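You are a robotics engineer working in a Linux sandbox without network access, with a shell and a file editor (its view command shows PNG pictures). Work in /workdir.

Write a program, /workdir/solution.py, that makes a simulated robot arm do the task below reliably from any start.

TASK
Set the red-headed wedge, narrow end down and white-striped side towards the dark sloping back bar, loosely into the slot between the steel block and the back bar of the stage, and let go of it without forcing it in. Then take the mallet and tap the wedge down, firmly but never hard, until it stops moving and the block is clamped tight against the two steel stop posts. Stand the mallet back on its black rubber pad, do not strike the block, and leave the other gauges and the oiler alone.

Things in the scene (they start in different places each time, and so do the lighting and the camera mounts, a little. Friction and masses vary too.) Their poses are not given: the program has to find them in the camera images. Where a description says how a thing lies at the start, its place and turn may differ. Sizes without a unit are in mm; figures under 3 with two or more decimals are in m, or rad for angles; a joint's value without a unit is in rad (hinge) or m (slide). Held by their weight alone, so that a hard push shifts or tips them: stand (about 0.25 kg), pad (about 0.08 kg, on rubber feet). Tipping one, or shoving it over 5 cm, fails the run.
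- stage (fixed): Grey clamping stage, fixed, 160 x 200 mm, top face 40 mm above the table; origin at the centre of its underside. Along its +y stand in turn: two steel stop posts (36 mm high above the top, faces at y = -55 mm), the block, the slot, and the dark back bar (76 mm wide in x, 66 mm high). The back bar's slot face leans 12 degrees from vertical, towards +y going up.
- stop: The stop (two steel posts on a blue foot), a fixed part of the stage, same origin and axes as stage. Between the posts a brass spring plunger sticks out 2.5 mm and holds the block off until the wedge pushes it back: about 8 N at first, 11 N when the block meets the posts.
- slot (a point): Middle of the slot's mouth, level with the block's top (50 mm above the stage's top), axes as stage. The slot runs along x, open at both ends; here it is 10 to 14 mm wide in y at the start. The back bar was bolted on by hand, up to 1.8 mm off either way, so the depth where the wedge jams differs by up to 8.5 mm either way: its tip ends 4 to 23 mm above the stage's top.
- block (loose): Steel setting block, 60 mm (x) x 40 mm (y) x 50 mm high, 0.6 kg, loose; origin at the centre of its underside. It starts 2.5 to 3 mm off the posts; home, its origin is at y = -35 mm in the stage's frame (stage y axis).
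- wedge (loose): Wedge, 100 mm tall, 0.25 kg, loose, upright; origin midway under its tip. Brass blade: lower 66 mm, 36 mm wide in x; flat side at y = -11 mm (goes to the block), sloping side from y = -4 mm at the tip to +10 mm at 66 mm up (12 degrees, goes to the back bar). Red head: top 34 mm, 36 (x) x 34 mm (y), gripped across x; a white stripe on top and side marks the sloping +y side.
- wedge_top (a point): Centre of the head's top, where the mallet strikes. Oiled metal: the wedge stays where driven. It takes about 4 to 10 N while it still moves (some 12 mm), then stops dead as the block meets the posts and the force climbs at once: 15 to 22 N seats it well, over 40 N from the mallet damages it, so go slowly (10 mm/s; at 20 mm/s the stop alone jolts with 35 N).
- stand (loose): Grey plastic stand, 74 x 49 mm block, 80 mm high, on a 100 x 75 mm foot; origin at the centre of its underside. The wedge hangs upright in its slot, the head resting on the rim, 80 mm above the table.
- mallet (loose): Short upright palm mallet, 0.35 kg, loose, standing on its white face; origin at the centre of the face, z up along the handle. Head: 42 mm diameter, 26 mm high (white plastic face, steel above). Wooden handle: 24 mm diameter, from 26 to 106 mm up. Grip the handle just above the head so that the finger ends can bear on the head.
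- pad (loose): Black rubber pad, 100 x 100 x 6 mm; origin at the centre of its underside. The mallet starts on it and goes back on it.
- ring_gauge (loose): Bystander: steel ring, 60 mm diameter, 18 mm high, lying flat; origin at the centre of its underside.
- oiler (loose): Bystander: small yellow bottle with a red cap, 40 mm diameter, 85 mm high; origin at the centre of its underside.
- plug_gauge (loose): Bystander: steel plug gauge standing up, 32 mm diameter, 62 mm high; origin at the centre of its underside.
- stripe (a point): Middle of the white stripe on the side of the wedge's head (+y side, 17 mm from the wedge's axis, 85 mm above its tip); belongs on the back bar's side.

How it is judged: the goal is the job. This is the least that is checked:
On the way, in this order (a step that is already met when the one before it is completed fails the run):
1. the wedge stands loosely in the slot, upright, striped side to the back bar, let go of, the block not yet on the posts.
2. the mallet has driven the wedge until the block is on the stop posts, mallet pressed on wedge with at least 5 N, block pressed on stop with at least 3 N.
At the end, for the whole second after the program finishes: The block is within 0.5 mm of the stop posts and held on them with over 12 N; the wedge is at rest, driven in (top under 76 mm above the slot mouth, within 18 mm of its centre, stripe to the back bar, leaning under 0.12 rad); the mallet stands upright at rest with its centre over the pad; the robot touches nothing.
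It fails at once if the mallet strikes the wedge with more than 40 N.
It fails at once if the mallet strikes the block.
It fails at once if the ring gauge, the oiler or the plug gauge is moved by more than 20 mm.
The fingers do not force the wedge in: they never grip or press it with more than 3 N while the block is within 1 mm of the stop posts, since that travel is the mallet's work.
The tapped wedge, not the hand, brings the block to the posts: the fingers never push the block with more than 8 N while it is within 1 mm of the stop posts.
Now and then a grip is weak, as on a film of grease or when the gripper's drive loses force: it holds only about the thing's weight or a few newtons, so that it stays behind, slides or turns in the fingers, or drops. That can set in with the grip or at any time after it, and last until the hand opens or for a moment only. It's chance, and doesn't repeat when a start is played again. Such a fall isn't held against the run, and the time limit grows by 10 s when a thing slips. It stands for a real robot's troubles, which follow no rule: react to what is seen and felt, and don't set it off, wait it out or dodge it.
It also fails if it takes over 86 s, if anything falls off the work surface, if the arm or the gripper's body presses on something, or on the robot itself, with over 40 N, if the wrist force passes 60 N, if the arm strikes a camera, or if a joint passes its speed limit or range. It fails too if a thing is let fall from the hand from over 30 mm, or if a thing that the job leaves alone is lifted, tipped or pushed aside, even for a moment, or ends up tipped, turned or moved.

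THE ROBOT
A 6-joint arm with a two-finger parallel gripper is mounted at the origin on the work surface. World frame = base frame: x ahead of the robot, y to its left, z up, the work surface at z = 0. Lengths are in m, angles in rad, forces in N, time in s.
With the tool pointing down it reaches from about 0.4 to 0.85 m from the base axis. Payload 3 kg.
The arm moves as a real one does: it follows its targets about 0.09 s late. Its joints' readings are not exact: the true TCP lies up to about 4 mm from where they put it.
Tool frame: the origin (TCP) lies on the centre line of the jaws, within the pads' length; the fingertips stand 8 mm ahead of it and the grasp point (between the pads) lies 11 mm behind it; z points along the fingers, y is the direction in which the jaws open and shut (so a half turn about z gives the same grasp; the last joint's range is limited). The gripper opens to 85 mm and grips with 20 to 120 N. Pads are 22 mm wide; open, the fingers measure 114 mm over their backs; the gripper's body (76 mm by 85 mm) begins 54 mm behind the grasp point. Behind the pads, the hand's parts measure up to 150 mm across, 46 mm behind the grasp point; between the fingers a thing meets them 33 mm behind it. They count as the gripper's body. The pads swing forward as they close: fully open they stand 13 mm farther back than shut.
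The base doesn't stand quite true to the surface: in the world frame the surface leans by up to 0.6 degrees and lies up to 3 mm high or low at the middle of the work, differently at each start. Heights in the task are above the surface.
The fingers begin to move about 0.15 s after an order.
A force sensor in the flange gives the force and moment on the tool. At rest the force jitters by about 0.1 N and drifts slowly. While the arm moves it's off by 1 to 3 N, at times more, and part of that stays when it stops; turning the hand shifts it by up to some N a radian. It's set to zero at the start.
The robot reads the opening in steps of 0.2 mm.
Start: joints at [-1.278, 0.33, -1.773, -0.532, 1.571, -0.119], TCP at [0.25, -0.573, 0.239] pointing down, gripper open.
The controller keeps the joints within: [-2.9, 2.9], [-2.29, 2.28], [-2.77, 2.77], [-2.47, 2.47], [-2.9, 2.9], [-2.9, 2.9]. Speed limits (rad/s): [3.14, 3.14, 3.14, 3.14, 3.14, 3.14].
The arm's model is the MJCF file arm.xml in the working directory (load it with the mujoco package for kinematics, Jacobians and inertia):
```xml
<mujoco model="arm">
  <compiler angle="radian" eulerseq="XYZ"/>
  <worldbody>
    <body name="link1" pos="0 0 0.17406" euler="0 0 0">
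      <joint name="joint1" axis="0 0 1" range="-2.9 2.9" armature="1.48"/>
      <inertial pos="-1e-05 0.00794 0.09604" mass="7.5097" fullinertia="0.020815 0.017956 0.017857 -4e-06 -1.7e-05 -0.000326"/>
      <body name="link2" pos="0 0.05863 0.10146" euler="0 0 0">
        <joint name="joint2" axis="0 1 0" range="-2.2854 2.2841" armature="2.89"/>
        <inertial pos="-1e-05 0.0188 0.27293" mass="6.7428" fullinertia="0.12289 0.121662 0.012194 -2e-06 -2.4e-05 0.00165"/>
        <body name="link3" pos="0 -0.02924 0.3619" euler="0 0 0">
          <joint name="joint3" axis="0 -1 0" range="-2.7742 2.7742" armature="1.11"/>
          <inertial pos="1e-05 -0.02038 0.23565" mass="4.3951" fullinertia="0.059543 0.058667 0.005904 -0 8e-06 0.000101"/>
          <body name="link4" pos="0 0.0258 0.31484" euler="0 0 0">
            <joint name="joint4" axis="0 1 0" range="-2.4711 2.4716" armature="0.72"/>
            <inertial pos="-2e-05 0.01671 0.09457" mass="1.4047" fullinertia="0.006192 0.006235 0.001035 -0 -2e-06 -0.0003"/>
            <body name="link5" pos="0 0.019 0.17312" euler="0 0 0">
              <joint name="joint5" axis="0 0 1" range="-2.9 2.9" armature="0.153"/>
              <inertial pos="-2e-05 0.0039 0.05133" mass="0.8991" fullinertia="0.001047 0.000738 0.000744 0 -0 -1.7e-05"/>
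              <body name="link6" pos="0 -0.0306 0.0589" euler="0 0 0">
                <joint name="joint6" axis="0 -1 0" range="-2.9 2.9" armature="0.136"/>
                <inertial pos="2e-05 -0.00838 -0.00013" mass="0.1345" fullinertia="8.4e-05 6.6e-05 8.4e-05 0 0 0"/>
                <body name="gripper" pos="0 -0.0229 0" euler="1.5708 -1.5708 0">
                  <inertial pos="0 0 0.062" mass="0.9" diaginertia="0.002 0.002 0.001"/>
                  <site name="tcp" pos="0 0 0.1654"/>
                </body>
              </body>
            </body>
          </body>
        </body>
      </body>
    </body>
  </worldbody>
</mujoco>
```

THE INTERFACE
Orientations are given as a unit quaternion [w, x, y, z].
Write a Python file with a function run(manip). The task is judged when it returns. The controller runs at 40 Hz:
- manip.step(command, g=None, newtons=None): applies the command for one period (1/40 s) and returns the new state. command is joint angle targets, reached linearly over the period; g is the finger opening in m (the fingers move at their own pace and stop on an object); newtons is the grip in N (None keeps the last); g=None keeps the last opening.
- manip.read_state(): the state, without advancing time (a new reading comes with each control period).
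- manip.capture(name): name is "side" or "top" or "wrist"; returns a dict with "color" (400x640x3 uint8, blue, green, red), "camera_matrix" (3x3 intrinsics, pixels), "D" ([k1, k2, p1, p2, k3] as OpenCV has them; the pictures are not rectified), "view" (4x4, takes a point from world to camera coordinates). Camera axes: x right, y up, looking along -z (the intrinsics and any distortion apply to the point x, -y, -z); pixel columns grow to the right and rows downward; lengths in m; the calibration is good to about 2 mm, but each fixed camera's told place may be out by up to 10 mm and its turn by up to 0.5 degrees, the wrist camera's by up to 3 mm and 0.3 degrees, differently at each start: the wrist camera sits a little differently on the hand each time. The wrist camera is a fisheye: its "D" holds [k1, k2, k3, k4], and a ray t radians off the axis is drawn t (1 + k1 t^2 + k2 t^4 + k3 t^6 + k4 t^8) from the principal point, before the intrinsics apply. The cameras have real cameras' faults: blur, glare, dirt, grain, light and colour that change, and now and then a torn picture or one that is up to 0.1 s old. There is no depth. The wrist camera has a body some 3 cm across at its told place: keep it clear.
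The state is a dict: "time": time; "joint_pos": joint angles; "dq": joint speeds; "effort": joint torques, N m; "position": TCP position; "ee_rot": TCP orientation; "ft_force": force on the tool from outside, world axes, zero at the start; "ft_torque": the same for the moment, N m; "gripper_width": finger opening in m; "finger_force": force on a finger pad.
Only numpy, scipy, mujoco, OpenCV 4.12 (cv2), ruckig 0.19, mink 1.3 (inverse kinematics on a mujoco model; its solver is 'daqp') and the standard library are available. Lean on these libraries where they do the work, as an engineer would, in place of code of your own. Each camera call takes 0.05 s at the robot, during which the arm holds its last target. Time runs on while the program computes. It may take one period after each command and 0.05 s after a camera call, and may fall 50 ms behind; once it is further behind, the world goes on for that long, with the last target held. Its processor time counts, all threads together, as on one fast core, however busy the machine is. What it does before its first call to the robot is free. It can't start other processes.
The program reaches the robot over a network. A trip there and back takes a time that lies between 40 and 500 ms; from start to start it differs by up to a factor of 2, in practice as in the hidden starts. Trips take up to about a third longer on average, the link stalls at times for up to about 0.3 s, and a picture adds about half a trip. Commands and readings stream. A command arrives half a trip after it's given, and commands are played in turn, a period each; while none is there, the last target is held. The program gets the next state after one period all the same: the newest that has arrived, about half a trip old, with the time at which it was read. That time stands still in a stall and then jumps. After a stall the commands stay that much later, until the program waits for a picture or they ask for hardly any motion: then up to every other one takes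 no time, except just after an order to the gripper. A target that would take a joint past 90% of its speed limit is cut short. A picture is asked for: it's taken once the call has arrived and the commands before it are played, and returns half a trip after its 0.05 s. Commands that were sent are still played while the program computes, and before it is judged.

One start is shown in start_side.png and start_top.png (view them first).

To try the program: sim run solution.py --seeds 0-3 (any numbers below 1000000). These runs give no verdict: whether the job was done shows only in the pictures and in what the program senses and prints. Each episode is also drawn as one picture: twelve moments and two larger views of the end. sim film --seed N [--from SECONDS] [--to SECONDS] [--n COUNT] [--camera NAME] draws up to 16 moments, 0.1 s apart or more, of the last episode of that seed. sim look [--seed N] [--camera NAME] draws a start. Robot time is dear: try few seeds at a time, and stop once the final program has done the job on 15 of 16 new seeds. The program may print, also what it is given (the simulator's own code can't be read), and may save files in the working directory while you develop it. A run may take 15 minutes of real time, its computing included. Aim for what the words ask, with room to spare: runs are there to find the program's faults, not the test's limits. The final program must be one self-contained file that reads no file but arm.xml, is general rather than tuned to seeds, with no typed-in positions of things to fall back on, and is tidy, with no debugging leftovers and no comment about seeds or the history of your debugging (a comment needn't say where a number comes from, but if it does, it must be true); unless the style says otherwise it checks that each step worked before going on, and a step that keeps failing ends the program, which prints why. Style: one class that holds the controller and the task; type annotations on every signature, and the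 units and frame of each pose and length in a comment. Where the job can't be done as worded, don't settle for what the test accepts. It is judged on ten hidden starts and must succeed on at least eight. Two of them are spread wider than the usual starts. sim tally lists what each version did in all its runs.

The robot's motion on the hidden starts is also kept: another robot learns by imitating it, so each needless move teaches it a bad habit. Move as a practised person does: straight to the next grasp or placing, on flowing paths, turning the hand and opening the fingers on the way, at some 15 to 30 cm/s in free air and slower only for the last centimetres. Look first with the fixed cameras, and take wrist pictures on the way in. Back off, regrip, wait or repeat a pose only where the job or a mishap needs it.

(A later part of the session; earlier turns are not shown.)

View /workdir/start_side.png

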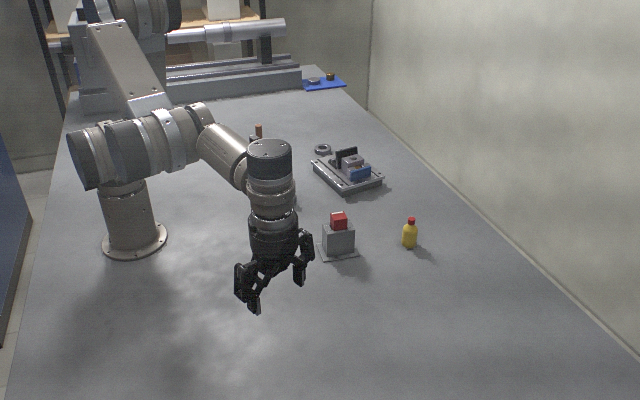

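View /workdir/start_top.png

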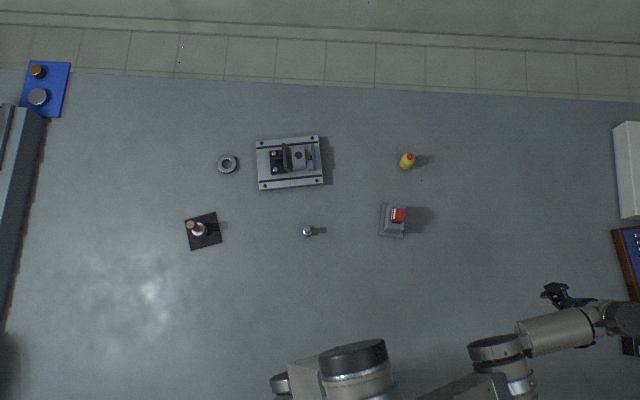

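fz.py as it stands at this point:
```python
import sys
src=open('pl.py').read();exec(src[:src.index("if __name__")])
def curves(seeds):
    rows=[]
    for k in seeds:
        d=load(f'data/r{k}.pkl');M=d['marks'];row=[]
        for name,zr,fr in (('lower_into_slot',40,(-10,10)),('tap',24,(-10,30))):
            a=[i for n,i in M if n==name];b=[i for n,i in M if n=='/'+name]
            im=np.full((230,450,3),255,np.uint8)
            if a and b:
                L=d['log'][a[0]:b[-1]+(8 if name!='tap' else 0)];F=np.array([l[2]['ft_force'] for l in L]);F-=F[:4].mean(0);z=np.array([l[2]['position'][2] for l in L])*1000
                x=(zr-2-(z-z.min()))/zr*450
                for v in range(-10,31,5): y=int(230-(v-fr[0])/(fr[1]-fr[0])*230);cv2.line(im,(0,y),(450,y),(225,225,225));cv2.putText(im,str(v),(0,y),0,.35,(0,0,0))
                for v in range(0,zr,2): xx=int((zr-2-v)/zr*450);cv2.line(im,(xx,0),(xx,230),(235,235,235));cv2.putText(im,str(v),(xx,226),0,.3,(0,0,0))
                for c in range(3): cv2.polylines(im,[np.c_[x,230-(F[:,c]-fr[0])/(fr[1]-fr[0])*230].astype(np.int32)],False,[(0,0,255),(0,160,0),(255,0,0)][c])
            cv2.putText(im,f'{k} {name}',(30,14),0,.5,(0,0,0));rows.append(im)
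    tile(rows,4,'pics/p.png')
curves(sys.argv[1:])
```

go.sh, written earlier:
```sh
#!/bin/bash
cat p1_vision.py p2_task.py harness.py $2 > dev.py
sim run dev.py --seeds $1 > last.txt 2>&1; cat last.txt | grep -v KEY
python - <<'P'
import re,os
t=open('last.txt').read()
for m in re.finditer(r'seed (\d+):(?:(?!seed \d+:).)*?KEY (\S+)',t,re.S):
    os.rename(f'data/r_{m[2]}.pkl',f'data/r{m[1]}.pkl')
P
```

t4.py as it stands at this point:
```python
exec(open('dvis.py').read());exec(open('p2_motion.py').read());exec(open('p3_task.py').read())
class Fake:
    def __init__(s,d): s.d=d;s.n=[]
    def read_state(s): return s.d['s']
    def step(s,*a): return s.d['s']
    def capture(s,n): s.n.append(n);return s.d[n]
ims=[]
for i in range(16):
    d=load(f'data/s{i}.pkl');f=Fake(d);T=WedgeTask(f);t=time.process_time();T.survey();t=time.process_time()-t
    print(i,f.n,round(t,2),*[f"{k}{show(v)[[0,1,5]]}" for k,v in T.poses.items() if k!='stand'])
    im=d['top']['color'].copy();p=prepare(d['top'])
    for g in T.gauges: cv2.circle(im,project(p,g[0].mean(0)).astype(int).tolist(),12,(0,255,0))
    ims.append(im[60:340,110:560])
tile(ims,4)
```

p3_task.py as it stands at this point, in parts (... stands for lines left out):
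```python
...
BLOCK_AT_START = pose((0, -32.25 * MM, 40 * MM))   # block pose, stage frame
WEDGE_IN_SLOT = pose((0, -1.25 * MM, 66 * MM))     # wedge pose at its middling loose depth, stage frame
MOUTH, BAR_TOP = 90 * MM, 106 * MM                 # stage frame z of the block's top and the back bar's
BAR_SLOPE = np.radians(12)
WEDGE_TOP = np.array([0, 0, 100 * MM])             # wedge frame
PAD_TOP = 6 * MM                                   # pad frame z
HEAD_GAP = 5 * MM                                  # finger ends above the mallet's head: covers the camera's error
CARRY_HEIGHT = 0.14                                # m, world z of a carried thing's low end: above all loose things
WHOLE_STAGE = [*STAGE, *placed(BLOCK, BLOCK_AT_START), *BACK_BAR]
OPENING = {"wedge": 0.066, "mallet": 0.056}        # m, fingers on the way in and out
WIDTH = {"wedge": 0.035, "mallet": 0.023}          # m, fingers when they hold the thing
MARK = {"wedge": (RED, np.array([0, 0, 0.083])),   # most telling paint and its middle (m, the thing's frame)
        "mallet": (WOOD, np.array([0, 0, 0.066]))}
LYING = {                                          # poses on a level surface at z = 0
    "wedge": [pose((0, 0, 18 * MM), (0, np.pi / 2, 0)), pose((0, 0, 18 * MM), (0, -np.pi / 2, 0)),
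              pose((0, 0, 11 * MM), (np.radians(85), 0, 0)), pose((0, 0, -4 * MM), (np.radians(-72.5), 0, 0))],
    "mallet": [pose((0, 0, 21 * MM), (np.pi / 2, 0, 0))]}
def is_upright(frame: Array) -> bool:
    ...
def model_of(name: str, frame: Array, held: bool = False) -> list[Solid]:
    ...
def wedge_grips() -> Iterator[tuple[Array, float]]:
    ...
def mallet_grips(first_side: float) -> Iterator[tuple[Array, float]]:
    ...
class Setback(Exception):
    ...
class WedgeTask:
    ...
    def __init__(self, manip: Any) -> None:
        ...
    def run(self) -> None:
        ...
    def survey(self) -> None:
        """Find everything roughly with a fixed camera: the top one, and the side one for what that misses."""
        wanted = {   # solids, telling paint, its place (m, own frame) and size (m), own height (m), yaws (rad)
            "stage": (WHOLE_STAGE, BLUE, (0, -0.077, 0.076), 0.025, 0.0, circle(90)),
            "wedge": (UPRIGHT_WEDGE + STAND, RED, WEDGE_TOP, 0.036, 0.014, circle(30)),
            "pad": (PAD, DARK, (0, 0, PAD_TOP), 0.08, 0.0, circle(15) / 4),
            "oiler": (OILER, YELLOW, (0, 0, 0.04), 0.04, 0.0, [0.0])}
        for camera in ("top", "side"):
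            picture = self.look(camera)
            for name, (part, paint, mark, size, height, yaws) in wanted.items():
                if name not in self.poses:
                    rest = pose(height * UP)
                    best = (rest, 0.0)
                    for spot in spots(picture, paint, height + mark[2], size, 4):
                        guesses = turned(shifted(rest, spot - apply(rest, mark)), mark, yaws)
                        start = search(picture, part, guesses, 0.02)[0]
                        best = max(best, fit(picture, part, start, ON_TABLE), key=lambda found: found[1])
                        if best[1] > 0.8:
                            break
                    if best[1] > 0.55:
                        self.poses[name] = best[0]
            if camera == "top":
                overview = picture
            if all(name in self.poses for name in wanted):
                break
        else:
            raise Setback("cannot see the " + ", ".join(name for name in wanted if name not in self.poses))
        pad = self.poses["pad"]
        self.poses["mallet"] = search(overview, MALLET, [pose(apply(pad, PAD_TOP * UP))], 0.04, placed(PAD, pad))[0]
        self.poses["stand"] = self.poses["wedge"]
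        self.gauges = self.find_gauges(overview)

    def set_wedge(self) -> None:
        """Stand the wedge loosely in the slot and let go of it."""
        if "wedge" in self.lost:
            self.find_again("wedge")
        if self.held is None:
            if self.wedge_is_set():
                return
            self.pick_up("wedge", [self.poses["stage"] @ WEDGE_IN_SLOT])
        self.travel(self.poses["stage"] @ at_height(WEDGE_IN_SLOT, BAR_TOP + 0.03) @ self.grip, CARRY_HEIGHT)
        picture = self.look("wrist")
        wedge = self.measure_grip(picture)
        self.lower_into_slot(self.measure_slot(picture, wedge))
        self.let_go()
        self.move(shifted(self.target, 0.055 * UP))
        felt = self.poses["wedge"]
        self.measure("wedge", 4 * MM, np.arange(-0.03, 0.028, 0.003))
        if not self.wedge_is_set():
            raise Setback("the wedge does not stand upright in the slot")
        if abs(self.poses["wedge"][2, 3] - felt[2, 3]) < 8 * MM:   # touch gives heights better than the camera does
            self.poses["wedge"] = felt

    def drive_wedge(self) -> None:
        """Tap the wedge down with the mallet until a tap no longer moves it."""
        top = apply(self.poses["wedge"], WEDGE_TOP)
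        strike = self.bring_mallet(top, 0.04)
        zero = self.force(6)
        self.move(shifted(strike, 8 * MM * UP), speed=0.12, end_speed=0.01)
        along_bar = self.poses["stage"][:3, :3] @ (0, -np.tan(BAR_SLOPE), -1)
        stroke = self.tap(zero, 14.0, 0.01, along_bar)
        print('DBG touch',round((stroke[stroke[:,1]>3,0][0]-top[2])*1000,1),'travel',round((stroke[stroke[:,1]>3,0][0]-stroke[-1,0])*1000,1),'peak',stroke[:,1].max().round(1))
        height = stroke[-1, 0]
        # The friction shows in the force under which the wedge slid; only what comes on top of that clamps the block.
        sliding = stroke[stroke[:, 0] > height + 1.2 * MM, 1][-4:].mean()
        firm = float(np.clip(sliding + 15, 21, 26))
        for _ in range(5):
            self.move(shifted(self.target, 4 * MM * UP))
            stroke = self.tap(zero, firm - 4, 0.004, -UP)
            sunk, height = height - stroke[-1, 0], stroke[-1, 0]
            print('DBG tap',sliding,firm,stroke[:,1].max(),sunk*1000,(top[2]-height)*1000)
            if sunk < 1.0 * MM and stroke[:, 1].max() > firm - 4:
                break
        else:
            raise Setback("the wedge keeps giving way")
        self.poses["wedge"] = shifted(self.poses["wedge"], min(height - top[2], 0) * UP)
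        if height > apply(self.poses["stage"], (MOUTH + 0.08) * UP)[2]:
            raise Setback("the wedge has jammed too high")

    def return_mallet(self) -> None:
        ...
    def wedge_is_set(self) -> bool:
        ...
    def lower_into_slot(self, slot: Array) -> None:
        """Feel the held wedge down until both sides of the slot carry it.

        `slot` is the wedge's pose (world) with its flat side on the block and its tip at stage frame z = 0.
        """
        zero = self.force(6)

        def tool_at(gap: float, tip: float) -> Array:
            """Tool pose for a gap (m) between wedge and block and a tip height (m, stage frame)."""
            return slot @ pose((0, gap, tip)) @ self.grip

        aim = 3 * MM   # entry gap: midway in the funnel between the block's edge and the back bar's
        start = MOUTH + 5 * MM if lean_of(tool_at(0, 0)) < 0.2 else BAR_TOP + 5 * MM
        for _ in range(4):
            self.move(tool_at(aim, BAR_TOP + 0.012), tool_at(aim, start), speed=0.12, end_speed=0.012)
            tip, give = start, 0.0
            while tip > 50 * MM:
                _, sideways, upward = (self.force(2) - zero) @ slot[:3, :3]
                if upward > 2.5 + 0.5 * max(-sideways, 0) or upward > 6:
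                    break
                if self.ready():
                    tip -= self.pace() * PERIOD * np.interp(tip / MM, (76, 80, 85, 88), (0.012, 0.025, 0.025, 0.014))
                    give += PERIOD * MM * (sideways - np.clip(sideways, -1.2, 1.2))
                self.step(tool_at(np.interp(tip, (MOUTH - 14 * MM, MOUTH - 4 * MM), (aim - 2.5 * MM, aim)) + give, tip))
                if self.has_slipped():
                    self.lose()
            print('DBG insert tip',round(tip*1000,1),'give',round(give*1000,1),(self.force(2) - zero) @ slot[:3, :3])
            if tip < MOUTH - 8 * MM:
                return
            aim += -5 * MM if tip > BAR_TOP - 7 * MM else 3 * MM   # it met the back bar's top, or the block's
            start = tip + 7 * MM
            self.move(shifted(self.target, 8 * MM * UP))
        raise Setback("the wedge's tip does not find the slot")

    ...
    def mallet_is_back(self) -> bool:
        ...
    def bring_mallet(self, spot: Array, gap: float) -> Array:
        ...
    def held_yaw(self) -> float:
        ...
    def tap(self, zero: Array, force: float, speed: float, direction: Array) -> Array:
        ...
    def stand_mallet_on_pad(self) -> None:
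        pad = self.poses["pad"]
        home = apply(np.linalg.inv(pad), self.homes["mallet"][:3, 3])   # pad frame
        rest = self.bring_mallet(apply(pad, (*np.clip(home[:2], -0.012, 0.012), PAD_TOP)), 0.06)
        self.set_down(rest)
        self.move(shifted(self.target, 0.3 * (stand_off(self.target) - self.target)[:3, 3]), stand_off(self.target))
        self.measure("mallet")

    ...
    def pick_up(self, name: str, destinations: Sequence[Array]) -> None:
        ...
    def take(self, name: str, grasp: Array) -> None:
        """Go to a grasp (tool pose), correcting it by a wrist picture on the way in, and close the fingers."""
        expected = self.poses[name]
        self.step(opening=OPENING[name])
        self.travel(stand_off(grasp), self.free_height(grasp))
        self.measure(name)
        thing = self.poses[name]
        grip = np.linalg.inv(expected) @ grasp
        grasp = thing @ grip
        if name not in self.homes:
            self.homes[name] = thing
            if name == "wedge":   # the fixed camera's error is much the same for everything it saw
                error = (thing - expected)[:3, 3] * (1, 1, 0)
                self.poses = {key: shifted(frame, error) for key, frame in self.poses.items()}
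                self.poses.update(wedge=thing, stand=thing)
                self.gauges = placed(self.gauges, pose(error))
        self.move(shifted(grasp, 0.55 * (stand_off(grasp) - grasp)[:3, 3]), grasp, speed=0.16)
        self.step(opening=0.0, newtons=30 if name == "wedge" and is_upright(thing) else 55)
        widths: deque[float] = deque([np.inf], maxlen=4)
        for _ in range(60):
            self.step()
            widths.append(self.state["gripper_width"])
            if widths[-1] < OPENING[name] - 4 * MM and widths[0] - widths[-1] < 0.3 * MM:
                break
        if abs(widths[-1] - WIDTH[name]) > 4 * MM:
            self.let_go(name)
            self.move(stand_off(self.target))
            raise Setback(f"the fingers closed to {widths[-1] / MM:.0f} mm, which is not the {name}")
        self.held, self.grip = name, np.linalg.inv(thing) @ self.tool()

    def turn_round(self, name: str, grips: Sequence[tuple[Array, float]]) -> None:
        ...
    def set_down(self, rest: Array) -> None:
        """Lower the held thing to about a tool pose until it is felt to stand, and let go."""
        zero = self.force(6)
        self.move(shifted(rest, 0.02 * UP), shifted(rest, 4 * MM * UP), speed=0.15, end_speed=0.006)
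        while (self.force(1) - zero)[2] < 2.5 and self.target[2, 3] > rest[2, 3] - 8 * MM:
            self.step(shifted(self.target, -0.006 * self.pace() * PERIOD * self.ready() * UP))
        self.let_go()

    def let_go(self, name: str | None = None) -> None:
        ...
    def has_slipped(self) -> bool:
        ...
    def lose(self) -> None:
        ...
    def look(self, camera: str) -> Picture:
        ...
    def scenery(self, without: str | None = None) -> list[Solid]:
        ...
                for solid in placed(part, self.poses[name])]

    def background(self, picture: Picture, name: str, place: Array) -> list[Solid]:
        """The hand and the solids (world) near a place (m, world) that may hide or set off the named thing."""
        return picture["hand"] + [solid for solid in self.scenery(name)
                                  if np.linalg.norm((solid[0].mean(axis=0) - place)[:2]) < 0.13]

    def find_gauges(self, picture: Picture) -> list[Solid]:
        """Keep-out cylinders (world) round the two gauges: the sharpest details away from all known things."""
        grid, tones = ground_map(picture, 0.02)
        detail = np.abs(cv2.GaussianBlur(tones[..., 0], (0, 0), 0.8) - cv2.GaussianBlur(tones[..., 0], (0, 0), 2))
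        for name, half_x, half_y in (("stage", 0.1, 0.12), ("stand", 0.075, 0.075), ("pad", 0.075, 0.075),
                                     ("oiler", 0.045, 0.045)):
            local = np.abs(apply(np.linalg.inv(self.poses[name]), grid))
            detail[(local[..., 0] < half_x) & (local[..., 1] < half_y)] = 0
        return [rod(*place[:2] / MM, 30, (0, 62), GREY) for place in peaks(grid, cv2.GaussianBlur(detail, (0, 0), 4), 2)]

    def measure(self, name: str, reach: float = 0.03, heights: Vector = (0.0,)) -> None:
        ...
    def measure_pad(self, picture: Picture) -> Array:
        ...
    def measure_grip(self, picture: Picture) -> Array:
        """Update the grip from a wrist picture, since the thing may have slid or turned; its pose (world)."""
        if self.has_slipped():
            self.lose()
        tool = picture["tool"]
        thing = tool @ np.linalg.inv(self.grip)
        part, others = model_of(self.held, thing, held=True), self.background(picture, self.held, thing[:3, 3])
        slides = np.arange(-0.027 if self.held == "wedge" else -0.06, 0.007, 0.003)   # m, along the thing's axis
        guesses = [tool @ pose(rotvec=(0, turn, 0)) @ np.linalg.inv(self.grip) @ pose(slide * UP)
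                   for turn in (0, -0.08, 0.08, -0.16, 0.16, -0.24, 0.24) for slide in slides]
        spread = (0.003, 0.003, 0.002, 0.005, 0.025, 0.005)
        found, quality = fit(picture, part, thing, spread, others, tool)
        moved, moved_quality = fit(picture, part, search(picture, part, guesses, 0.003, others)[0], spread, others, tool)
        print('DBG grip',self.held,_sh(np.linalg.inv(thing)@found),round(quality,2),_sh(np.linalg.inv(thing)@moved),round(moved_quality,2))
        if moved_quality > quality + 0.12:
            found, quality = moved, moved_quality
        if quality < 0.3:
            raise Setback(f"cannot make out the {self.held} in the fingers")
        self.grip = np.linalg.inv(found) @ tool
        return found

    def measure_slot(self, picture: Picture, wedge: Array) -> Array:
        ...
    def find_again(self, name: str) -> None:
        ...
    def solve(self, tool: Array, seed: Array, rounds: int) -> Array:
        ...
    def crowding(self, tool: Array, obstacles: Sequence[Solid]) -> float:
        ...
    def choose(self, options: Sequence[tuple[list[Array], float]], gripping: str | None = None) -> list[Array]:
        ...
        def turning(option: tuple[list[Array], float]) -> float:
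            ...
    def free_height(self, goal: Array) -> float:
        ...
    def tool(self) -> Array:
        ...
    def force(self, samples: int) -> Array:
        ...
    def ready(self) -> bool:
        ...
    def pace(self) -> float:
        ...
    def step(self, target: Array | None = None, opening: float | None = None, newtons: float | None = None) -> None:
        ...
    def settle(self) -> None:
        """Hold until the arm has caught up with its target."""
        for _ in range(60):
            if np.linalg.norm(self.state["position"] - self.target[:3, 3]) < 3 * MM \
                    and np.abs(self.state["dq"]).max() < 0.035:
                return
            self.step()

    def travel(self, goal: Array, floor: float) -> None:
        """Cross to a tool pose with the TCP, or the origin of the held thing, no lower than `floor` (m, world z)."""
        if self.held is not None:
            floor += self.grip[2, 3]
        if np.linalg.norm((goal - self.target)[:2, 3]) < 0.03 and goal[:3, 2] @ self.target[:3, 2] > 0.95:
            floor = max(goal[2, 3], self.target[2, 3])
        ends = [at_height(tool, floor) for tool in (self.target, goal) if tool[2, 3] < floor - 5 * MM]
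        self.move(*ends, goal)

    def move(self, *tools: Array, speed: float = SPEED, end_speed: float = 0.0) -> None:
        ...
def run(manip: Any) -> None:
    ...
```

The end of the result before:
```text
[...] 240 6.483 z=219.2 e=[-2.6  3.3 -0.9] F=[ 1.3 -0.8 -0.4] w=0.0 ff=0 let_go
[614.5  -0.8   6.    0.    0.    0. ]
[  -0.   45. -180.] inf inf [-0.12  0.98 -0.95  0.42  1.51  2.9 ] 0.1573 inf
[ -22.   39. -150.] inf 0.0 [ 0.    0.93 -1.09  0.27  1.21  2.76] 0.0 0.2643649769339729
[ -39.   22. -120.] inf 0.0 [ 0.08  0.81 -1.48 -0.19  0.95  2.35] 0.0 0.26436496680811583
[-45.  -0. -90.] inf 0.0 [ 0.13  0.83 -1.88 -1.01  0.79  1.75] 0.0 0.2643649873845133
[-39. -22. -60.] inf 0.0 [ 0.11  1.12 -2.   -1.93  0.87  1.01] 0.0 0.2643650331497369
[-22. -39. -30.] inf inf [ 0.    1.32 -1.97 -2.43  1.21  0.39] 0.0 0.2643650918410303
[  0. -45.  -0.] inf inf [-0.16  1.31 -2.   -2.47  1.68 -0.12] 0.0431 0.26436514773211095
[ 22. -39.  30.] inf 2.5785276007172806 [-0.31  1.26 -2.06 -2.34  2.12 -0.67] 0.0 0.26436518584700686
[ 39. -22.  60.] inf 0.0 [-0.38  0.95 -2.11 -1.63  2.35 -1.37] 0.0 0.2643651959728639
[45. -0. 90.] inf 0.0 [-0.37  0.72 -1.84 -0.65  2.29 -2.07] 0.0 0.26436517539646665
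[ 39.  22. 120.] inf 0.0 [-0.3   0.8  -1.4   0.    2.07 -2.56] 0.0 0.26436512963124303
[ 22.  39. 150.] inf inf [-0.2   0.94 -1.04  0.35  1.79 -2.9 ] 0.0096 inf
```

```bash
cd /workdir; python - <<'E'
s=open('p3_task.py').read()
def rep(a,b):
    global s
    assert a in s,a
    s=s.replace(a,b)
a=s.index("        wanted = {");b=s.index("    def set_wedge")
s=s[:a]+'''        wanted = {   # solids, telling paint, its place (m, own frame) and size (m), height (m, world), yaws (rad)
            "stage": (WHOLE_STAGE, BLUE, (0, -0.077, 0.076), 0.025, 0.0, circle(90)),
            "oiler": (OILER, YELLOW, (0, 0, 0.04), 0.04, 0.0, [0.0]),
            "wedge": (UPRIGHT_WEDGE + STAND, RED, WEDGE_TOP, 0.036, 0.014, circle(30)),
            "mallet": (MALLET, WOOD, MARK["mallet"][1], 0.03, PAD_TOP, [0.0]),
            "pad": (PAD, DARK, (0, 0, PAD_TOP), 0.08, 0.0, circle(15) / 4)}
        overview = self.look("top")
        for name, looks in wanted.items():
            if name not in self.poses and not self.find(overview, name, *looks) \\
                    and not self.find(self.look("side"), name, *looks):
                raise Setback(f"cannot see the {name}")
        self.poses["stand"] = self.poses["wedge"]
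        self.gauges = self.find_gauges(overview)

'''+s[b:]
s=s.replace('''            "mallet": (MALLET, WOOD, MARK["mallet"][1], 0.03, PAD_TOP, [0.0]),
''','').replace('''        self.poses["stand"] = self.poses["wedge"]
        self.gauges''','''        pad = self.poses["pad"]
        self.poses["mallet"] = search(overview, MALLET, [pose(apply(pad, PAD_TOP * UP))], 0.04, placed(PAD, pad))[0]
        self.poses["stand"] = self.poses["wedge"]
        self.gauges''')
rep('''    def find_gauges(''','''    def find(self, picture: Picture, name: str, part: Sequence[Solid], paint: Vector, mark: Vector, size: float,
             height: float, yaws: Vector) -> bool:
        """Search a fixed camera's picture for a standing thing (see survey for the arguments) and note its pose."""
        rest, best, best_quality = pose(height * UP), None, 0.55
        for spot in spots(picture, paint, height + mark[2], size, 5):
            if any(np.linalg.norm((spot - frame[:3, 3])[:2]) < (0.09 if other == "stage" else 0.05)
                   for other, frame in self.poses.items()):
                continue
            start, score = search(picture, part, turned(shifted(rest, spot - apply(rest, mark)), mark, yaws), 0.02)
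            found, quality = fit(picture, part, start, ON_TABLE)
            print('DBG find',name,round(score,2),round(quality,2)) if getattr(self,'V',0) else 0
            if quality > best_quality and score > 0.35:
                best, best_quality = found, quality
            if quality > 0.75 and score > 0.5:
                break
        if best is not None:
            self.poses[name] = best
        return best is not None

    def find_gauges(''')
rep('''        if abs(self.poses["wedge"][2, 3] - felt[2, 3]) < 8 * MM:   # touch gives heights better than the camera does
''','''        if self.poses["wedge"][2, 3] < felt[2, 3] + 5 * MM:   # the camera judges height poorly: only heed a higher wedge
''')
rep('''self.measure("wedge", 4 * MM,''','''self.measure("wedge", 2 * MM,''')
rep('''            self.move(shifted(self.target, 4 * MM * UP))
            stroke = self.tap(zero, firm - 4, 0.004, -UP)
''','''            self.move(self.lift_off(7 * MM), shifted(self.target, 2.5 * MM * UP), cut=0.0, end_speed=0.003)
            stroke = self.tap(zero, firm - 3, 0.003, -UP)
''')
rep('''            self.move(self.lift_off(7 * MM), shifted(self.target, 2.5 * MM * UP), cut=0.0, end_speed=0.003)
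''','''            pressed = self.target
            self.move(self.lift_off(7 * MM))
            self.move(shifted(pressed, 3 * MM * UP), end_speed=0.003)
''')
rep('''        widths: deque[float] = deque([np.inf], maxlen=4)
        for _ in range(60):
            self.step()
            widths.append(self.state["gripper_width"])
            if widths[-1] < OPENING[name] - 4 * MM and widths[0] - widths[-1] < 0.3 * MM:
                break
        if abs(widths[-1] - WIDTH[name]) > 4 * MM:''','''        width, since = self.state["gripper_width"], np.inf   # m; s at which the fingers last moved
        for _ in range(80):
            self.step()
            if self.state["gripper_width"] < width - 0.5 * MM:
                width, since = self.state["gripper_width"], self.state["time"]
            if self.state["time"] > since + 0.07:
                break
        if abs(width - WIDTH[name]) > 4 * MM:''')
rep("{widths[-1] / MM:.0f}","{width / MM:.0f}")
rep('''newtons=30 if name == "wedge" and is_upright(thing) else 55''','''newtons=35 if is_upright(thing) else 70''')
rep("shifted(rest, 4 * MM * UP), speed=0.15","shifted(rest, 5 * MM * UP), speed=0.15")
rep('''        if moved_quality > quality + 0.12:''','''        if moved_quality > quality + (0.1 if self.held == "wedge" else 0.18):''')
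rep('''    def travel(self''','''    def lift_off(self, height: float) -> Array:
        """The tool pose raised by a height (m) with the shoulder joint alone.

        The joints break free of their friction one by one, so a straight lift out of a hard contact can press harder first.
        """
        self.arm.update(self.joints - np.eye(6)[1] * height / np.linalg.norm(self.target[:2, 3]))
        return self.arm.get_transform_frame_to_world("tcp", "site").as_matrix()

    def travel(self''')
rep('''        self.move(*ends, goal)''','''        self.move(*[self.lift_off(0.012)] * self.pressing, *ends, goal)''')
rep('''        self.move(*[self.lift_off(0.012)] * self.pressing, *ends, goal)''','''        if self.held is not None and self.force(1)[2] > 10:
            ends.insert(0, self.lift_off(0.012))
        self.move(*ends, goal)''')
open('p3_task.py','w').write(s)
E
sed -i 's/T=WedgeTask(f);/T=WedgeTask(f);T.V=1;/' t4.py; python t4.py | cut -c1-150 | tr '\n' ' ' | sed 's/DBG find//g; s/\]  /]\n/g'; echo; ./go.sh 5,8,9,10,11,12 | grep -v 'choose\|drawn'; python fz.py 5 8 9 10 11 12
```

View /workdir/pics/p.png

```text
 stage 0.76 0.97  oiler 0.75 0.81  wedge 0.7 0.76  pad 0.82 1.0 0 ['top'] 0.22 stage[703.1 -89.4 -19.8] oiler[738.9 236.3   0. ] wedge[610.  226.6 -14.1] pad[ 412.6 -228.1   -3.7] mallet[ 420.6 -228.1    0. ]
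stage 0.67 0.9  oiler 0.77 0.79  wedge 0.67 0.88  pad 0.81 1.0 1 ['top'] 0.23 stage[646.  -27.2  17.9] oiler[695.1 255.9  -0.2] wedge[ 510.3 -348.    -1.3] pad[476.2 367.2 -10.8] mallet[471.8 362.8   0. ]
stage 0.74 0.94  oiler 0.74 0.81  wedge 0.75 0.9  pad 0.74 0.97 2 ['top'] 0.23 stage[553.6 -15.3 -16.6] oiler[ 698.  -280.2   -0.4] wedge[488.4 304.6   3.3] pad[ 379.3 -394.7  -14.8] mallet[ 366.  -399.2    0. ]
stage 0.72 0.9  oiler 0.66 0.81  wedge 0.59 0.98  pad 0.77 0.95 3 ['top'] 0.22 stage[ 570.8 -119.6    3.4] oiler[723.1 226.3   0.1] wedge[ 463.9 -379.1   21.7] pad[406.  377.6  -9.3] mallet[414.9 390.9   0. ]
stage 0.52 0.89  oiler 0.75 0.81  wedge 0.74 0.91  pad 0.82 0.98 4 ['top'] 0.21 stage[546.  115.3 -17.1] oiler[ 648.9 -259.6   -0.5] wedge[ 396.7 -164.2   -2.1] pad[486.7 366.9   4.3] mallet[495.6 366.9   0. ]
stage 0.71 0.94  oiler 0.71 0.94  wedge 0.7 0.87  pad 0.77 1.0 5 ['top'] 0.2 stage[609.6  29.7  -9.2] oiler[678.8 271.9   0.4] wedge[467.3 287.7  13.3] pad[ 546.9 -302.   -20.6] mallet[ 551.4 -302.     0. ]
stage 0.71 0.92  oiler 0.69 0.77  wedge 0.74 0.82  pad 0.77 0.97 6 ['top'] 0.19 stage[ 691.4 -123.7   -4.8] oiler[ 660.3 -273.8   -0.1] wedge[527.  170.6  13.2] pad[ 496.2 -288.7   -2.7] mallet[ 514.  -306.4    0. ]
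stage 0.76 0.92  oiler 0.71 0.9  wedge 0.69 0.77  pad 0.78 0.97 7 ['top'] 0.19 stage[505.   48.4 -10.8] oiler[727.8 314.6   0.3] wedge[ 357.4 -286.9    1.1] pad[610.4 268.2  22.4] mallet[619.3 281.5   0. ]
stage 0.7 0.87  oiler 0.77 0.88  wedge 0.62 0.6  wedge 0.14 0.25  wedge 0.13 0.13  wedge 0.21 0.2  pad 0.79 1.0 8 ['top'] 0.27 stage[574.7 -14.   11.4] oiler[690.9 224.3  -0.1] wedge[ 433.4 -367.1   -9.3] pad[455.8 302.6   6.7] mallet[463.8 314.6   0. ]
stage 0.67 0.87  oiler 0.69 0.94  wedge 0.65 0.8  pad 0.77 1.0 9 ['top'] 0.21 stage[687.1 -61.7  11. ] oiler[693.2 263.9   0.6] wedge[532.7 258.1  13.4] pad[ 462.9 -250.4   10.8] mallet[ 462.9 -250.4    0. ]
stage 0.69 0.94  oiler 0.76 0.83  wedge 0.63 0.87  pad 0.82 1.0 10 ['top'] 0.22 stage[602.6  -8.8 -14.4] oiler[719.3 286.    0.1] wedge[ 466.5 -259.8   22.5] pad[475.5 211.   18.5] mallet[462.2 219.9   0. ]
stage 0.61 0.91  oiler 0.66 0.81  wedge 0.54 0.74  wedge 0.27 0.38  wedge 0.11 0.29  pad 0.72 0.95 11 ['top'] 0.26 stage[612.  -38.  -18.7] oiler[ 685.2 -249.4   -0. ] wedge[ 526.7 -337.4   11.1] pad[396.1 407.7   2.4] mallet[378.3 421.    0. ]
stage 0.7 0.91  oiler 0.71 0.85  wedge 0.71 0.78  pad 0.82 1.0 12 ['top'] 0.22 stage[605.7 101.7 -13.1] oiler[670.7 267.4   0.5] wedge[494.9 363.1  -1.3] pad[ 451.3 -194.1  -14.7] mallet[ 438.  -202.9    0. ]
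stage 0.71 0.9  oiler 0.71 0.83  wedge 0.65 0.79  pad 0.77 1.0 13 ['top'] 0.2 stage[653.9 103.9  -9.6] oiler[ 687.5 -267.3   -0.4] wedge[515.7 343.6  -2.7] pad[ 463.4 -181.7   -0.2] mallet[ 472.3 -190.6    0. ]
stage 0.69 0.9  oiler 0.68 0.94  wedge 0.68 0.81  pad 0.79 1.0 14 ['top'] 0.2 stage[654.   41.1  14.9] oiler[681.3 253.2   0.7] wedge[ 532.2 -227.6   -0.4] pad[528.8 288.4  -8.8] mallet[515.4 284.    0. ]
stage 0.67 0.92  oiler 0.74 0.92  wedge 0.59 0.75  pad 0.76 1.0 15 ['top'] 0.21 stage[567.3 -78.2 -18.2] oiler[641.1 269.5   0.1] wedge[ 443.4 -381.8   20.4] pad[445.3 399.8  20.4] mallet[458.6 386.5   0. ] 
seed 5: ran (31.27 s, 0.42 s of it while the program computed)
  peaks (forces smoothed over 0.04 s; joint_speed as a share of its limit): {'wrist_N': 23.24, 'joint_speed': 0.31}
  printed:
    DBG measure wedge [467.2 284.7  14.1  -0.   -0.   14.4] 0.94
    DBG grip wedge [-0.8  1.4 -2.   0.  -0.  -0. ] 0.92 [-0.6  2.1 -4.9 -0.4 -0.  -0. ] 0.93
    DBG slot [609.9  27.8  -1.6   0.   -0.   -9.5] 0.86 [ -5.3 -32.6  40.    0.   -0.    0. ]
    DBG insert tip 65.0 give 0.2 [-0.82  2.44  2.68]
    DBG measure wedge [610.9  26.   59.2  -0.1  -0.  -10.1] 0.9
    DBG pad [ 548.1 -304.7   -0.9    0.    -0.   -20.7] 0.94
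    DBG measure mallet [ 553.2 -303.9    5.    -0.     0.     0. ] 0.88
    DBG grip mallet [-1.3 -0.3 -1.2  0.  -0.1  0. ] 0.7 [ 12.4   5.3  -9.4   6.9 -11.7  -0.7] 0.66
    DBG touch 2.6 travel 11.7 peak 18.2
    DBG tap 6.566111789966008 21.56611178996601 26.058818705348315 0.0732598878048496 9.16842254321118
    DBG grip mallet [ 0.5  0.7 -1.2  0.3 -0.6 -0. ] 0.8 [-18.   -8.6 -17.9  -7.   11.9  -0.7] 0.26
    DBG pad [ 547.8 -304.8   -1.5    0.    -0.   -20.8] 0.91
    DBG measure mallet [ 553.4 -305.2    4.4   -0.     0.     0. ] 0.91
    Done: the wedge is driven home and the mallet is back on its pad.
seed 8: ran (31.35 s, 0.52 s of it while the program computed)
  peaks (forces smoothed over 0.04 s; joint_speed as a share of its limit): {'wrist_N': 19.93, 'joint_speed': 0.38}
  printed:
    DBG measure wedge [ 433.8 -357.6   14.    -0.    -0.    -4.7] 0.87
    DBG grip wedge [ 0.6  1.3 -1.   0.2  0.  -0. ] 0.99 [ 0.8  1.8 -2.9  0.   0.  -0. ] 1.0
    DBG slot [573.8  -5.8   0.7   0.    0.   10.8] 0.88 [ -4.5 -32.9  40.    0.   -0.    0. ]
    DBG insert tip 65.6 give -0.8 [-0.83  3.94  3.66]
    DBG measure wedge [574.3  -7.6  61.6   0.1   0.1  10.5] 0.95
    DBG pad [456.7 308.4   0.6  -0.   -0.    5.8] 0.93
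    DBG measure mallet [463.5 315.4   6.5  -0.   -0.   -0.2] 0.75
    DBG grip mallet [ 0.5 -1.  -2.2 -1.3  0.  -0. ] 0.75 [ -0.6 -11.3   5.5  -9.8   0.   -0. ] 0.6
    DBG touch -4.2 travel 11.0 peak 19.8
    DBG tap 9.611457684023309 24.611457684023307 23.060092751583703 0.20005315689503034 15.31430523135166
    DBG grip mallet [ 1.1  3.  -0.8  2.2 -0.   0. ] 0.71 [ -0.5 -11.2   6.8  -8.5  -0.   -0. ] 0.64
    DBG pad [457.1 308.3   0.7  -0.   -0.    5.9] 0.98
    DBG measure mallet [462.6 314.7   6.6  -0.1  -0.1   0.4] 0.75
    Done: the wedge is driven home and the mallet is back on its pad.
seed 9: ran (31.88 s, 0.45 s of it while the program computed)
  peaks (forces smoothed over 0.04 s; joint_speed as a share of its limit): {'wrist_N': 20.8, 'joint_speed': 0.68}
  printed:
    DBG measure wedge [521.2 252.5  11.3  -0.    0.   12.6] 0.98
    DBG grip wedge [-1.3  0.3 -0.7 -0.7 -0.  -0. ] 0.77 [-1.5  0.3 -0.8 -0.7 -0.   0. ] 0.76
    DBG slot [674.4 -67.3   0.4  -0.    0.   10.4] 0.85 [ -5.4 -32.7  40.    0.   -0.    0. ]
    DBG insert tip 54.5 give 1.2 [-0.3   1.07  3.04]
    DBG measure wedge [675.4 -67.   51.3  -0.3  -0.1  10.3] 0.83
    DBG pad [ 451.2 -255.4    1.6   -0.     0.    10.4] 0.98
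    DBG measure mallet [ 449.5 -255.4    7.4   -0.1    0.     0.1] 0.8
    DBG grip mallet [-2.1 -1.5 -1.5 -0.3 -0.  -0. ] 0.69 [-0.9  1.5 -7.9  4.3 -0.   0. ] 0.67
    DBG touch -0.9 travel 11.7 peak 17.7
    DBG tap 8.103808405768184 23.103808405768184 23.62587552070858 0.14448705804481765 12.706726948850916
    DBG grip mallet [ 0.4  1.3 -1.3  0.7 -0.   0. ] 0.77 [ 0.8  1.8 -5.5  2.9  0.1  0. ] 0.76
    DBG pad [ 450.1 -255.6    1.7    0.     0.    10.4] 1.0
    DBG measure mallet [ 450.1 -255.1    7.6   -0.1   -0.     0. ] 0.79
    Done: the wedge is driven home and the mallet is back on its pad.
seed 10: ran (29.01 s, 0.48 s of it while the program computed)
  peaks (forces smoothed over 0.04 s; joint_speed as a share of its limit): {'wrist_N': 17.97, 'joint_speed': 0.37}
  printed:
    DBG measure wedge [ 466.8 -261.8   11.    -0.     0.    19.9] 0.91
    DBG grip wedge [ 2.8  0.1 -0.1  0.2 -0.   0. ] 0.86 [ 3.   0.5 -1.8 -0.1 -0.  -0. ] 0.88
    DBG slot [604.9 -12.3   0.1   0.    0.  -14.8] 0.91 [ -0.5 -32.9  40.    0.   -0.    0. ]
    DBG insert tip 68.0 give -0.5 [-0.32  2.86  2.56]
    DBG measure wedge [604.5 -15.3  68.8  -0.1  -0.1 -14.4] 0.88
    DBG pad [477.5 204.3  -0.7   0.    0.   18. ] 0.98
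    DBG measure mallet [464.6 214.5   5.2  -0.   -0.   -0.1] 0.92
    DBG grip mallet [ 1.9  1.7 -0.   1.7  0.   0. ] 0.76 [ 2.5  1.7 -4.3  3.6  0.1  0. ] 0.76
    DBG touch -1.0 travel 12.0 peak 18.1
    DBG tap 7.212107596013592 22.212107596013592 21.18709085079982 0.050554082184739446 12.991044525119817
    DBG grip mallet [ 1.1 -2.2 -1.  -0.7  0.  -0. ] 0.61 [ 1.6 -2.7 -3.6  0.2  0.   0. ] 0.64
    DBG pad [479.8 203.5  -1.    0.    0.   17.7] 0.98
    DBG measure mallet [464.5 213.2   4.9  -0.   -0.   -0.1] 0.89
    Done: the wedge is driven home and the mallet is back on its pad.
seed 11: ran (32.63 s, 0.53 s of it while the program computed)
  peaks (forces smoothed over 0.04 s; joint_speed as a share of its limit): {'wrist_N': 17.31, 'joint_speed': 0.36}
  printed:
    DBG measure wedge [ 532.1 -338.9   12.6   -0.     0.    13.5] 0.89
    DBG grip wedge [-1.3  0.8 -1.1  0.7  0.  -0. ] 0.75 [-1.1  1.4 -3.6  0.1 -0.  -0. ] 0.78
    DBG slot [621.8 -37.5  -1.9   0.    0.  -19.6] 0.9 [  5.2 -33.1  40.    0.    0.   -0. ]
    DBG insert tip 58.1 give -0.3 [-1.04 -5.73  6.02]
    DBG measure wedge [621.3 -40.   50.9   0.   -0.  -19.2] 0.81
    DBG pad [408.2 407.5  -6.1   0.    0.    1.5] 1.0
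    DBG measure mallet [392.4 422.6  -0.2  -0.   -0.    0.2] 0.81
    DBG grip mallet [-1.4  1.  -1.4  0.6 -0.   0. ] 0.56 [-1.8  2.2  1.7 -0.  -0.   0. ] 0.6
    DBG touch -6.5 travel 11.3 peak 17.6
    DBG tap 6.321821312018414 21.321821312018415 19.971959638572724 0.03190034392719365 17.77330370843272
    DBG grip mallet [ 0.7 -0.9 -1.1 -0.2 -0.   0. ] 0.61 [ 0.4 -0.6 -0.2 -0.4 -0.   0. ] 0.6
    DBG pad [406.9 407.1  -7.    0.   -0.    1.9] 1.0
    DBG measure mallet [395.1 419.1  -1.1  -0.   -0.1   0.1] 0.93
    Done: the wedge is driven home and the mallet is back on its pad.
seed 12: ran (31.87 s, 0.42 s of it while the program computed)
  peaks (forces smoothed over 0.04 s; joint_speed as a share of its limit): {'wrist_N': 21.83, 'joint_speed': 0.43}
  printed:
    DBG measure wedge [496.1 353.9  13.8   0.    0.   -2. ] 0.75
    DBG grip wedge [ 0.3  0.4 -0.2 -0.  -0.  -0. ] 0.89 [ 0.3  0.4 -0.2 -0.  -0.  -0. ] 0.89
    DBG slot [605.9  92.    3.7   0.   -0.  -13.7] 0.89 [  4.2 -32.1  40.    0.    0.    0. ]
    DBG insert tip 67.7 give -0.5 [-1.5   2.26  2.51]
    DBG measure wedge [606.2  92.   66.6   0.1  -0.2 -13.9] 0.77
    DBG pad [ 452.8 -204.2    1.8   -0.     0.   -15.4] 1.0
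    DBG measure mallet [ 437.6 -211.2    7.7   -0.     0.     0.1] 0.85
    DBG grip mallet [ 0.2 -1.8 -1.2 -0.1  0.1  0. ] 0.6 [-1.1 -2.7  4.5 -2.9  1.7 -0. ] 0.53
    DBG touch -2.7 travel 11.8 peak 20.5
    DBG tap 5.985896028317033 21.0 24.50357709646562 0.1501440186787717 14.636393527859893
    DBG grip mallet [ 1.5  2.1 -1.9  1.2 -0.7 -0. ] 0.76 [ 2.1  2.  -6.3  3.  -1.7 -0. ] 0.9
    DBG pad [ 453.4 -204.3    2.6   -0.     0.   -15.1] 1.0
    DBG measure mallet [ 437.  -211.1    8.5    0.     0.1    0.2] 0.84
    Done: the wedge is driven home and the mallet is back on its pad.
6 run
```

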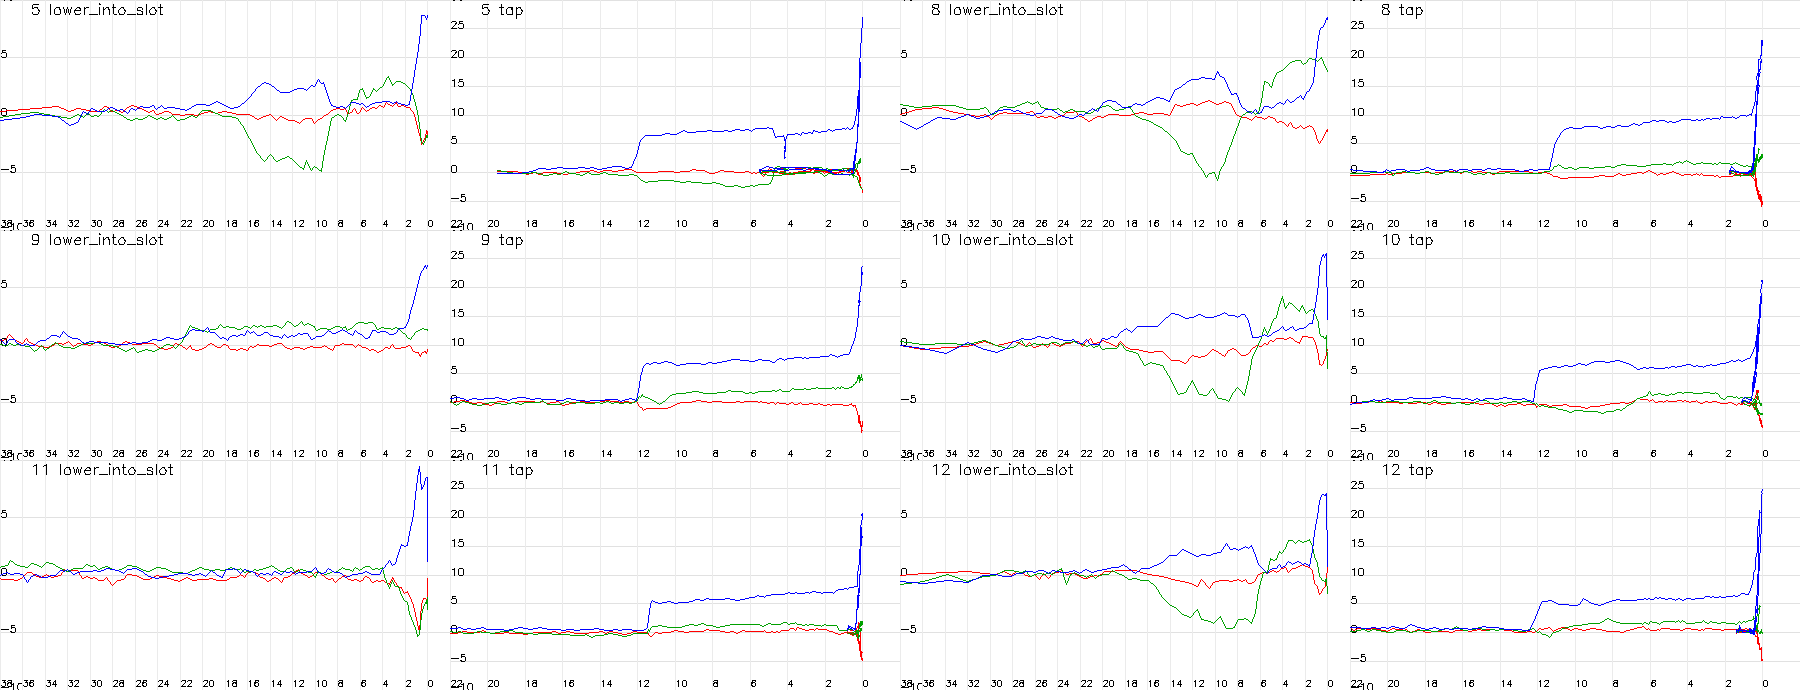

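```bash
cd /workdir; sed -i 's/aim = 3 \* MM   # entry gap/aim = 2.5 * MM   # entry gap/; s/(aim - 2.5 \* MM, aim)/(aim - 2 * MM, aim)/' p3_task.py
cat > drop_t.py <<'E'

_tr=WedgeTask.travel;_st=WedgeTask.step
def _travel(self,goal,floor):
    if self.held==_WHAT:
        self._n=getattr(self,'_n',0)+1
        if self._n==_NTH:
            r=np.random.default_rng(int(abs(self.poses['oiler'][0,3])*1e6)+_SALT);self._cd=int(r.uniform(*_WHEN)*40);print('DROP in',self._cd)
    return _tr(self,goal,floor)
def _step(self,target=None,opening=None,newtons=None):
    if hasattr(self,'_cd'):
        self._cd-=1
        if self._cd==0: opening=WIDTH[_WHAT]+.008
        if self._cd==-8: opening=0.
    return _st(self,target,opening,newtons)
WedgeTask.travel=_travel;WedgeTask.step=_step
E
(echo "_WHAT='wedge';_NTH=1;_WHEN=(.7,1.3);_SALT=0"; cat drop_t.py) > dw.py; ./go.sh 0-3 dw.py | grep -v 'pad\|mallet \['
```

```text
seed 0: ran (10.2 s, 0.6 s of it while the program computed)
  peaks (forces smoothed over 0.04 s; joint_speed as a share of its limit): {'wrist_N': 4.17, 'joint_speed': 0.26}
  printed:
    DBG choose 28 10 6.33 [array([   0.,   -0., -104.]), array([   0.,    0., -110.])]
    DBG measure wedge [600.9 224.6  15.1  -0.   -0.  -14.9] 0.94
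    DROP in 50
    8.0 s: trying to set the wedge: the wedge slipped out of the fingers
    DBG again wrist [ 734.8   72.7   17.8  -87.6  -86.2 -127.1] 0.39 0.94 [0.39 0.39 0.35 0.34]
    DBG choose 8 8 inf None
    DBG choose 10 2 inf None
    8.5 s: trying to set the wedge: there is no room for the hand
    DBG choose 8 8 inf None
    DBG choose 10 2 inf None
    8.5 s: trying to set the wedge: there is no room for the hand
    DBG choose 8 8 inf None
    DBG choose 10 2 inf None
    8.5 s: trying to set the wedge: there is no room for the hand
    DBG choose 8 8 inf None
    DBG choose 10 2 inf None
    8.5 s: trying to set the wedge: there is no room for the hand
    Stopped: could not set the wedge.
seed 1: ran (38.91 s, 0.57 s of it while the program computed)
  peaks (forces smoothed over 0.04 s; joint_speed as a share of its limit): {'wrist_N': 12.18, 'joint_speed': 0.56}
  printed:
    DBG choose 28 10 6.34 [array([  0.,  -0., -91.]), array([ -0.,   0., -72.])]
    DBG measure wedge [ 520.4 -364.3   13.3   -0.    -0.    -2.5] 0.87
    DROP in 35
    6.0 s: trying to set the wedge: the wedge slipped out of the fingers
    DBG again wrist [ 544.7 -181.3   12.6   71.4   82.8 -155.3] 0.58 0.92 [0.58 0.49 0.43 0.4 ]
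    DBG choose 8 12 inf None
    DBG choose 10 12 13.69 [array([ -3.,   7., -47.]), array([-2., -7., 93.])]
    DBG measure wedge [ 548.5 -181.5   15.2   27.4   87.9  160.7] 0.82
    DBG choose 8 14 17.39 [array([ 43.,  -3., -84.]), array([ 14., -43.,  18.])]
    DBG measure wedge [503.8 -37.2  19.5  82.1  81.9 -12.2] 0.62
    DBG grip wedge [ 0.1 -0.1 -0.6  0.  -0.3  0. ] 0.37 [-5.4  5.5  5.3 -0.   3.9  0. ] 0.43
    DBG slot [653.4 -38.9  -0.4   0.    0.   17.7] 0.87 [  0.  -32.2  40.   -0.    0.   -0. ]
    DBG insert tip 107.8 give 0.0 [-0.84  1.11  2.96]
    DBG insert tip 108.5 give 0.0 [-1.35  0.1   4.95]
    DBG insert tip 79.0 give -4.1 [ 0.03 -1.8   5.02]
    DBG measure wedge [654.1 -48.  100.5  -0.   -0.7   7.4] 0.41
    26.9 s: trying to set the wedge: the wedge does not stand upright in the slot
    DBG choose 28 2 2.86 [array([  0.,  -1., -83.]), array([  0.,   0., -72.])]
    DBG measure wedge [659.1 -42.4  99.8   0.   -0.9   8.4] 0.45
    31.6 s: trying to set the wedge: the fingers closed to 0 mm, which is not the wedge
    DBG choose 28 2 0.93 [array([  0.,  -1., -82.]), array([  0.,   0., -72.])]
    DBG measure wedge [659.9 -41.5  98.9  -0.2  -0.    6.2] 0.45
    34.5 s: trying to set the wedge: the fingers closed to 0 mm, which is not the wedge
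    DBG choose 28 2 0.97 [array([ -0.,  -0., -84.]), array([  0.,   0., -72.])]
    DBG measure wedge [659.3 -41.4  96.5  -0.1   0.6   6.7] 0.45
    37.5 s: trying to set the wedge: the fingers closed to 0 mm, which is not the wedge
    Stopped: could not set the wedge.
seed 2: ran (41.01 s, 0.97 s of it while the program computed)
  peaks (forces smoothed over 0.04 s; joint_speed as a share of its limit): {'wrist_N': 20.35, 'joint_speed': 0.52}
  printed:
    DBG choose 28 10 6.27 [array([  0.,  -0., -87.]), array([   0.,   -0., -107.])]
    DBG measure wedge [477.9 301.8  12.9  -0.   -0.    5.4] 0.96
    DROP in 33
    7.9 s: trying to set the wedge: the wedge slipped out of the fingers
    DBG again wrist [ 674.3 -265.7   -3.3  -73.    -1.3 -141.2] 0.37 0.48 [0.37 0.36 0.34 0.32]
    DBG again top [530.2 173.    9.7  84.   -3.2  59.3] 0.8 0.96 [0.8  0.79 0.61 0.56]
    DBG choose 8 10 13.05 [array([ 15.,  19., -30.]), array([ -57.,   17., -107.])]
    DBG measure wedge [518.4 170.2  13.7  84.7  -1.1  57.3] 0.84
    DBG grip wedge [-0.4 -0.5 -0.4  0.2 -0.  -0. ] 0.73 [-1.8  2.3  4.7  0.7 -0.   0. ] 0.64
    14.8 s: trying to set the wedge: cannot make out the stage
    DBG grip wedge [-0.4 -0.  -0.8  0.2 -0.  -0. ] 0.74 [-0.9  1.3  0.9  0.8  0.   0. ] 0.79
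    DBG slot [543.1 -18.   -0.1  -0.    0.  -17.3] 1.0 [  0.  -32.2  40.   -0.    0.   -0. ]
    DBG insert tip 59.5 give 0.2 [-0.05  2.77  2.9 ]
    DBG measure wedge [543.8 -21.9  57.5   0.4  -0.1 -16.5] 0.92
    DBG choose 576 3 4.05 [array([ -39.,   22., -120.]), array([ -39.,   22., -120.])]
    DBG choose 12 1 0.26 [array([ -39.,   22., -120.])]
    DBG touch -1.0 travel 12.1 peak 20.1
    DBG tap 8.462033791952823 23.462033791952823 23.31263876323377 0.18621414719782736 13.241671540411893
    DBG choose 12 1 0.16 [array([ -39.,   22., -120.])]
seed 3: ran (41.16 s, 0.72 s of it while the program computed)
  peaks (forces smoothed over 0.04 s; joint_speed as a share of its limit): {'wrist_N': 18.98, 'joint_speed': 0.57}
  printed:
    DBG choose 28 8 5.92 [array([  0.,   0., -68.]), array([ -0.,   0., -87.])]
    DBG measure wedge [ 461.5 -374.5   11.7   -0.     0.    20.5] 0.98
    DROP in 43
    5.6 s: trying to set the wedge: the wedge slipped out of the fingers
    DBG again wrist [ 425.1 -211.8    7.1   83.6    0.1 -171.2] 0.53 0.81 [0.53 0.49 0.47 0.41]
    DBG choose 8 9 15.04 [array([-23.,  -4.,  99.]), array([-60.,  -4., -87.])]
    DBG measure wedge [ 423.9 -212.9    7.    84.6    0.1 -172.3] 0.85
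    DBG grip wedge [-0.1  1.2 -0.6  1.3  0.   0. ] 0.79 [-0.5  0.8  1.1 -0.1  0.  -0. ] 0.73
    DBG slot [ 568.6 -115.    -0.    -0.     0.     3.5] 1.0 [  0.  -32.3  40.    0.    0.    0. ]
    DBG insert tip 67.3 give 1.0 [0.24 4.65 2.57]
    DBG measure wedge [ 568.5 -117.5   61.9    0.3   -0.     3.4] 0.73
    DBG choose 576 3 3.94 [array([-45.,  -0., -90.]), array([-45.,  -0., -90.])]
    DBG choose 12 1 0.25 [array([-45.,  -0., -90.])]
    DBG touch -6.6 travel 11.6 peak 18.9
    DBG tap 8.786866776410154 23.786866776410154 22.237683123675705 0.08975956238441163 18.255475268332074
    DBG choose 12 1 0.15 [array([-45.,  -0., -90.])]
seed 0 drawn, picture: /workdir/pics/film_40_0.png
seed 1 drawn, picture: /workdir/pics/film_40_1.png
seed 2 drawn, picture: /workdir/pics/film_40_2.png
seed 3 drawn, picture: /workdir/pics/film_40_3.png
4 run
```

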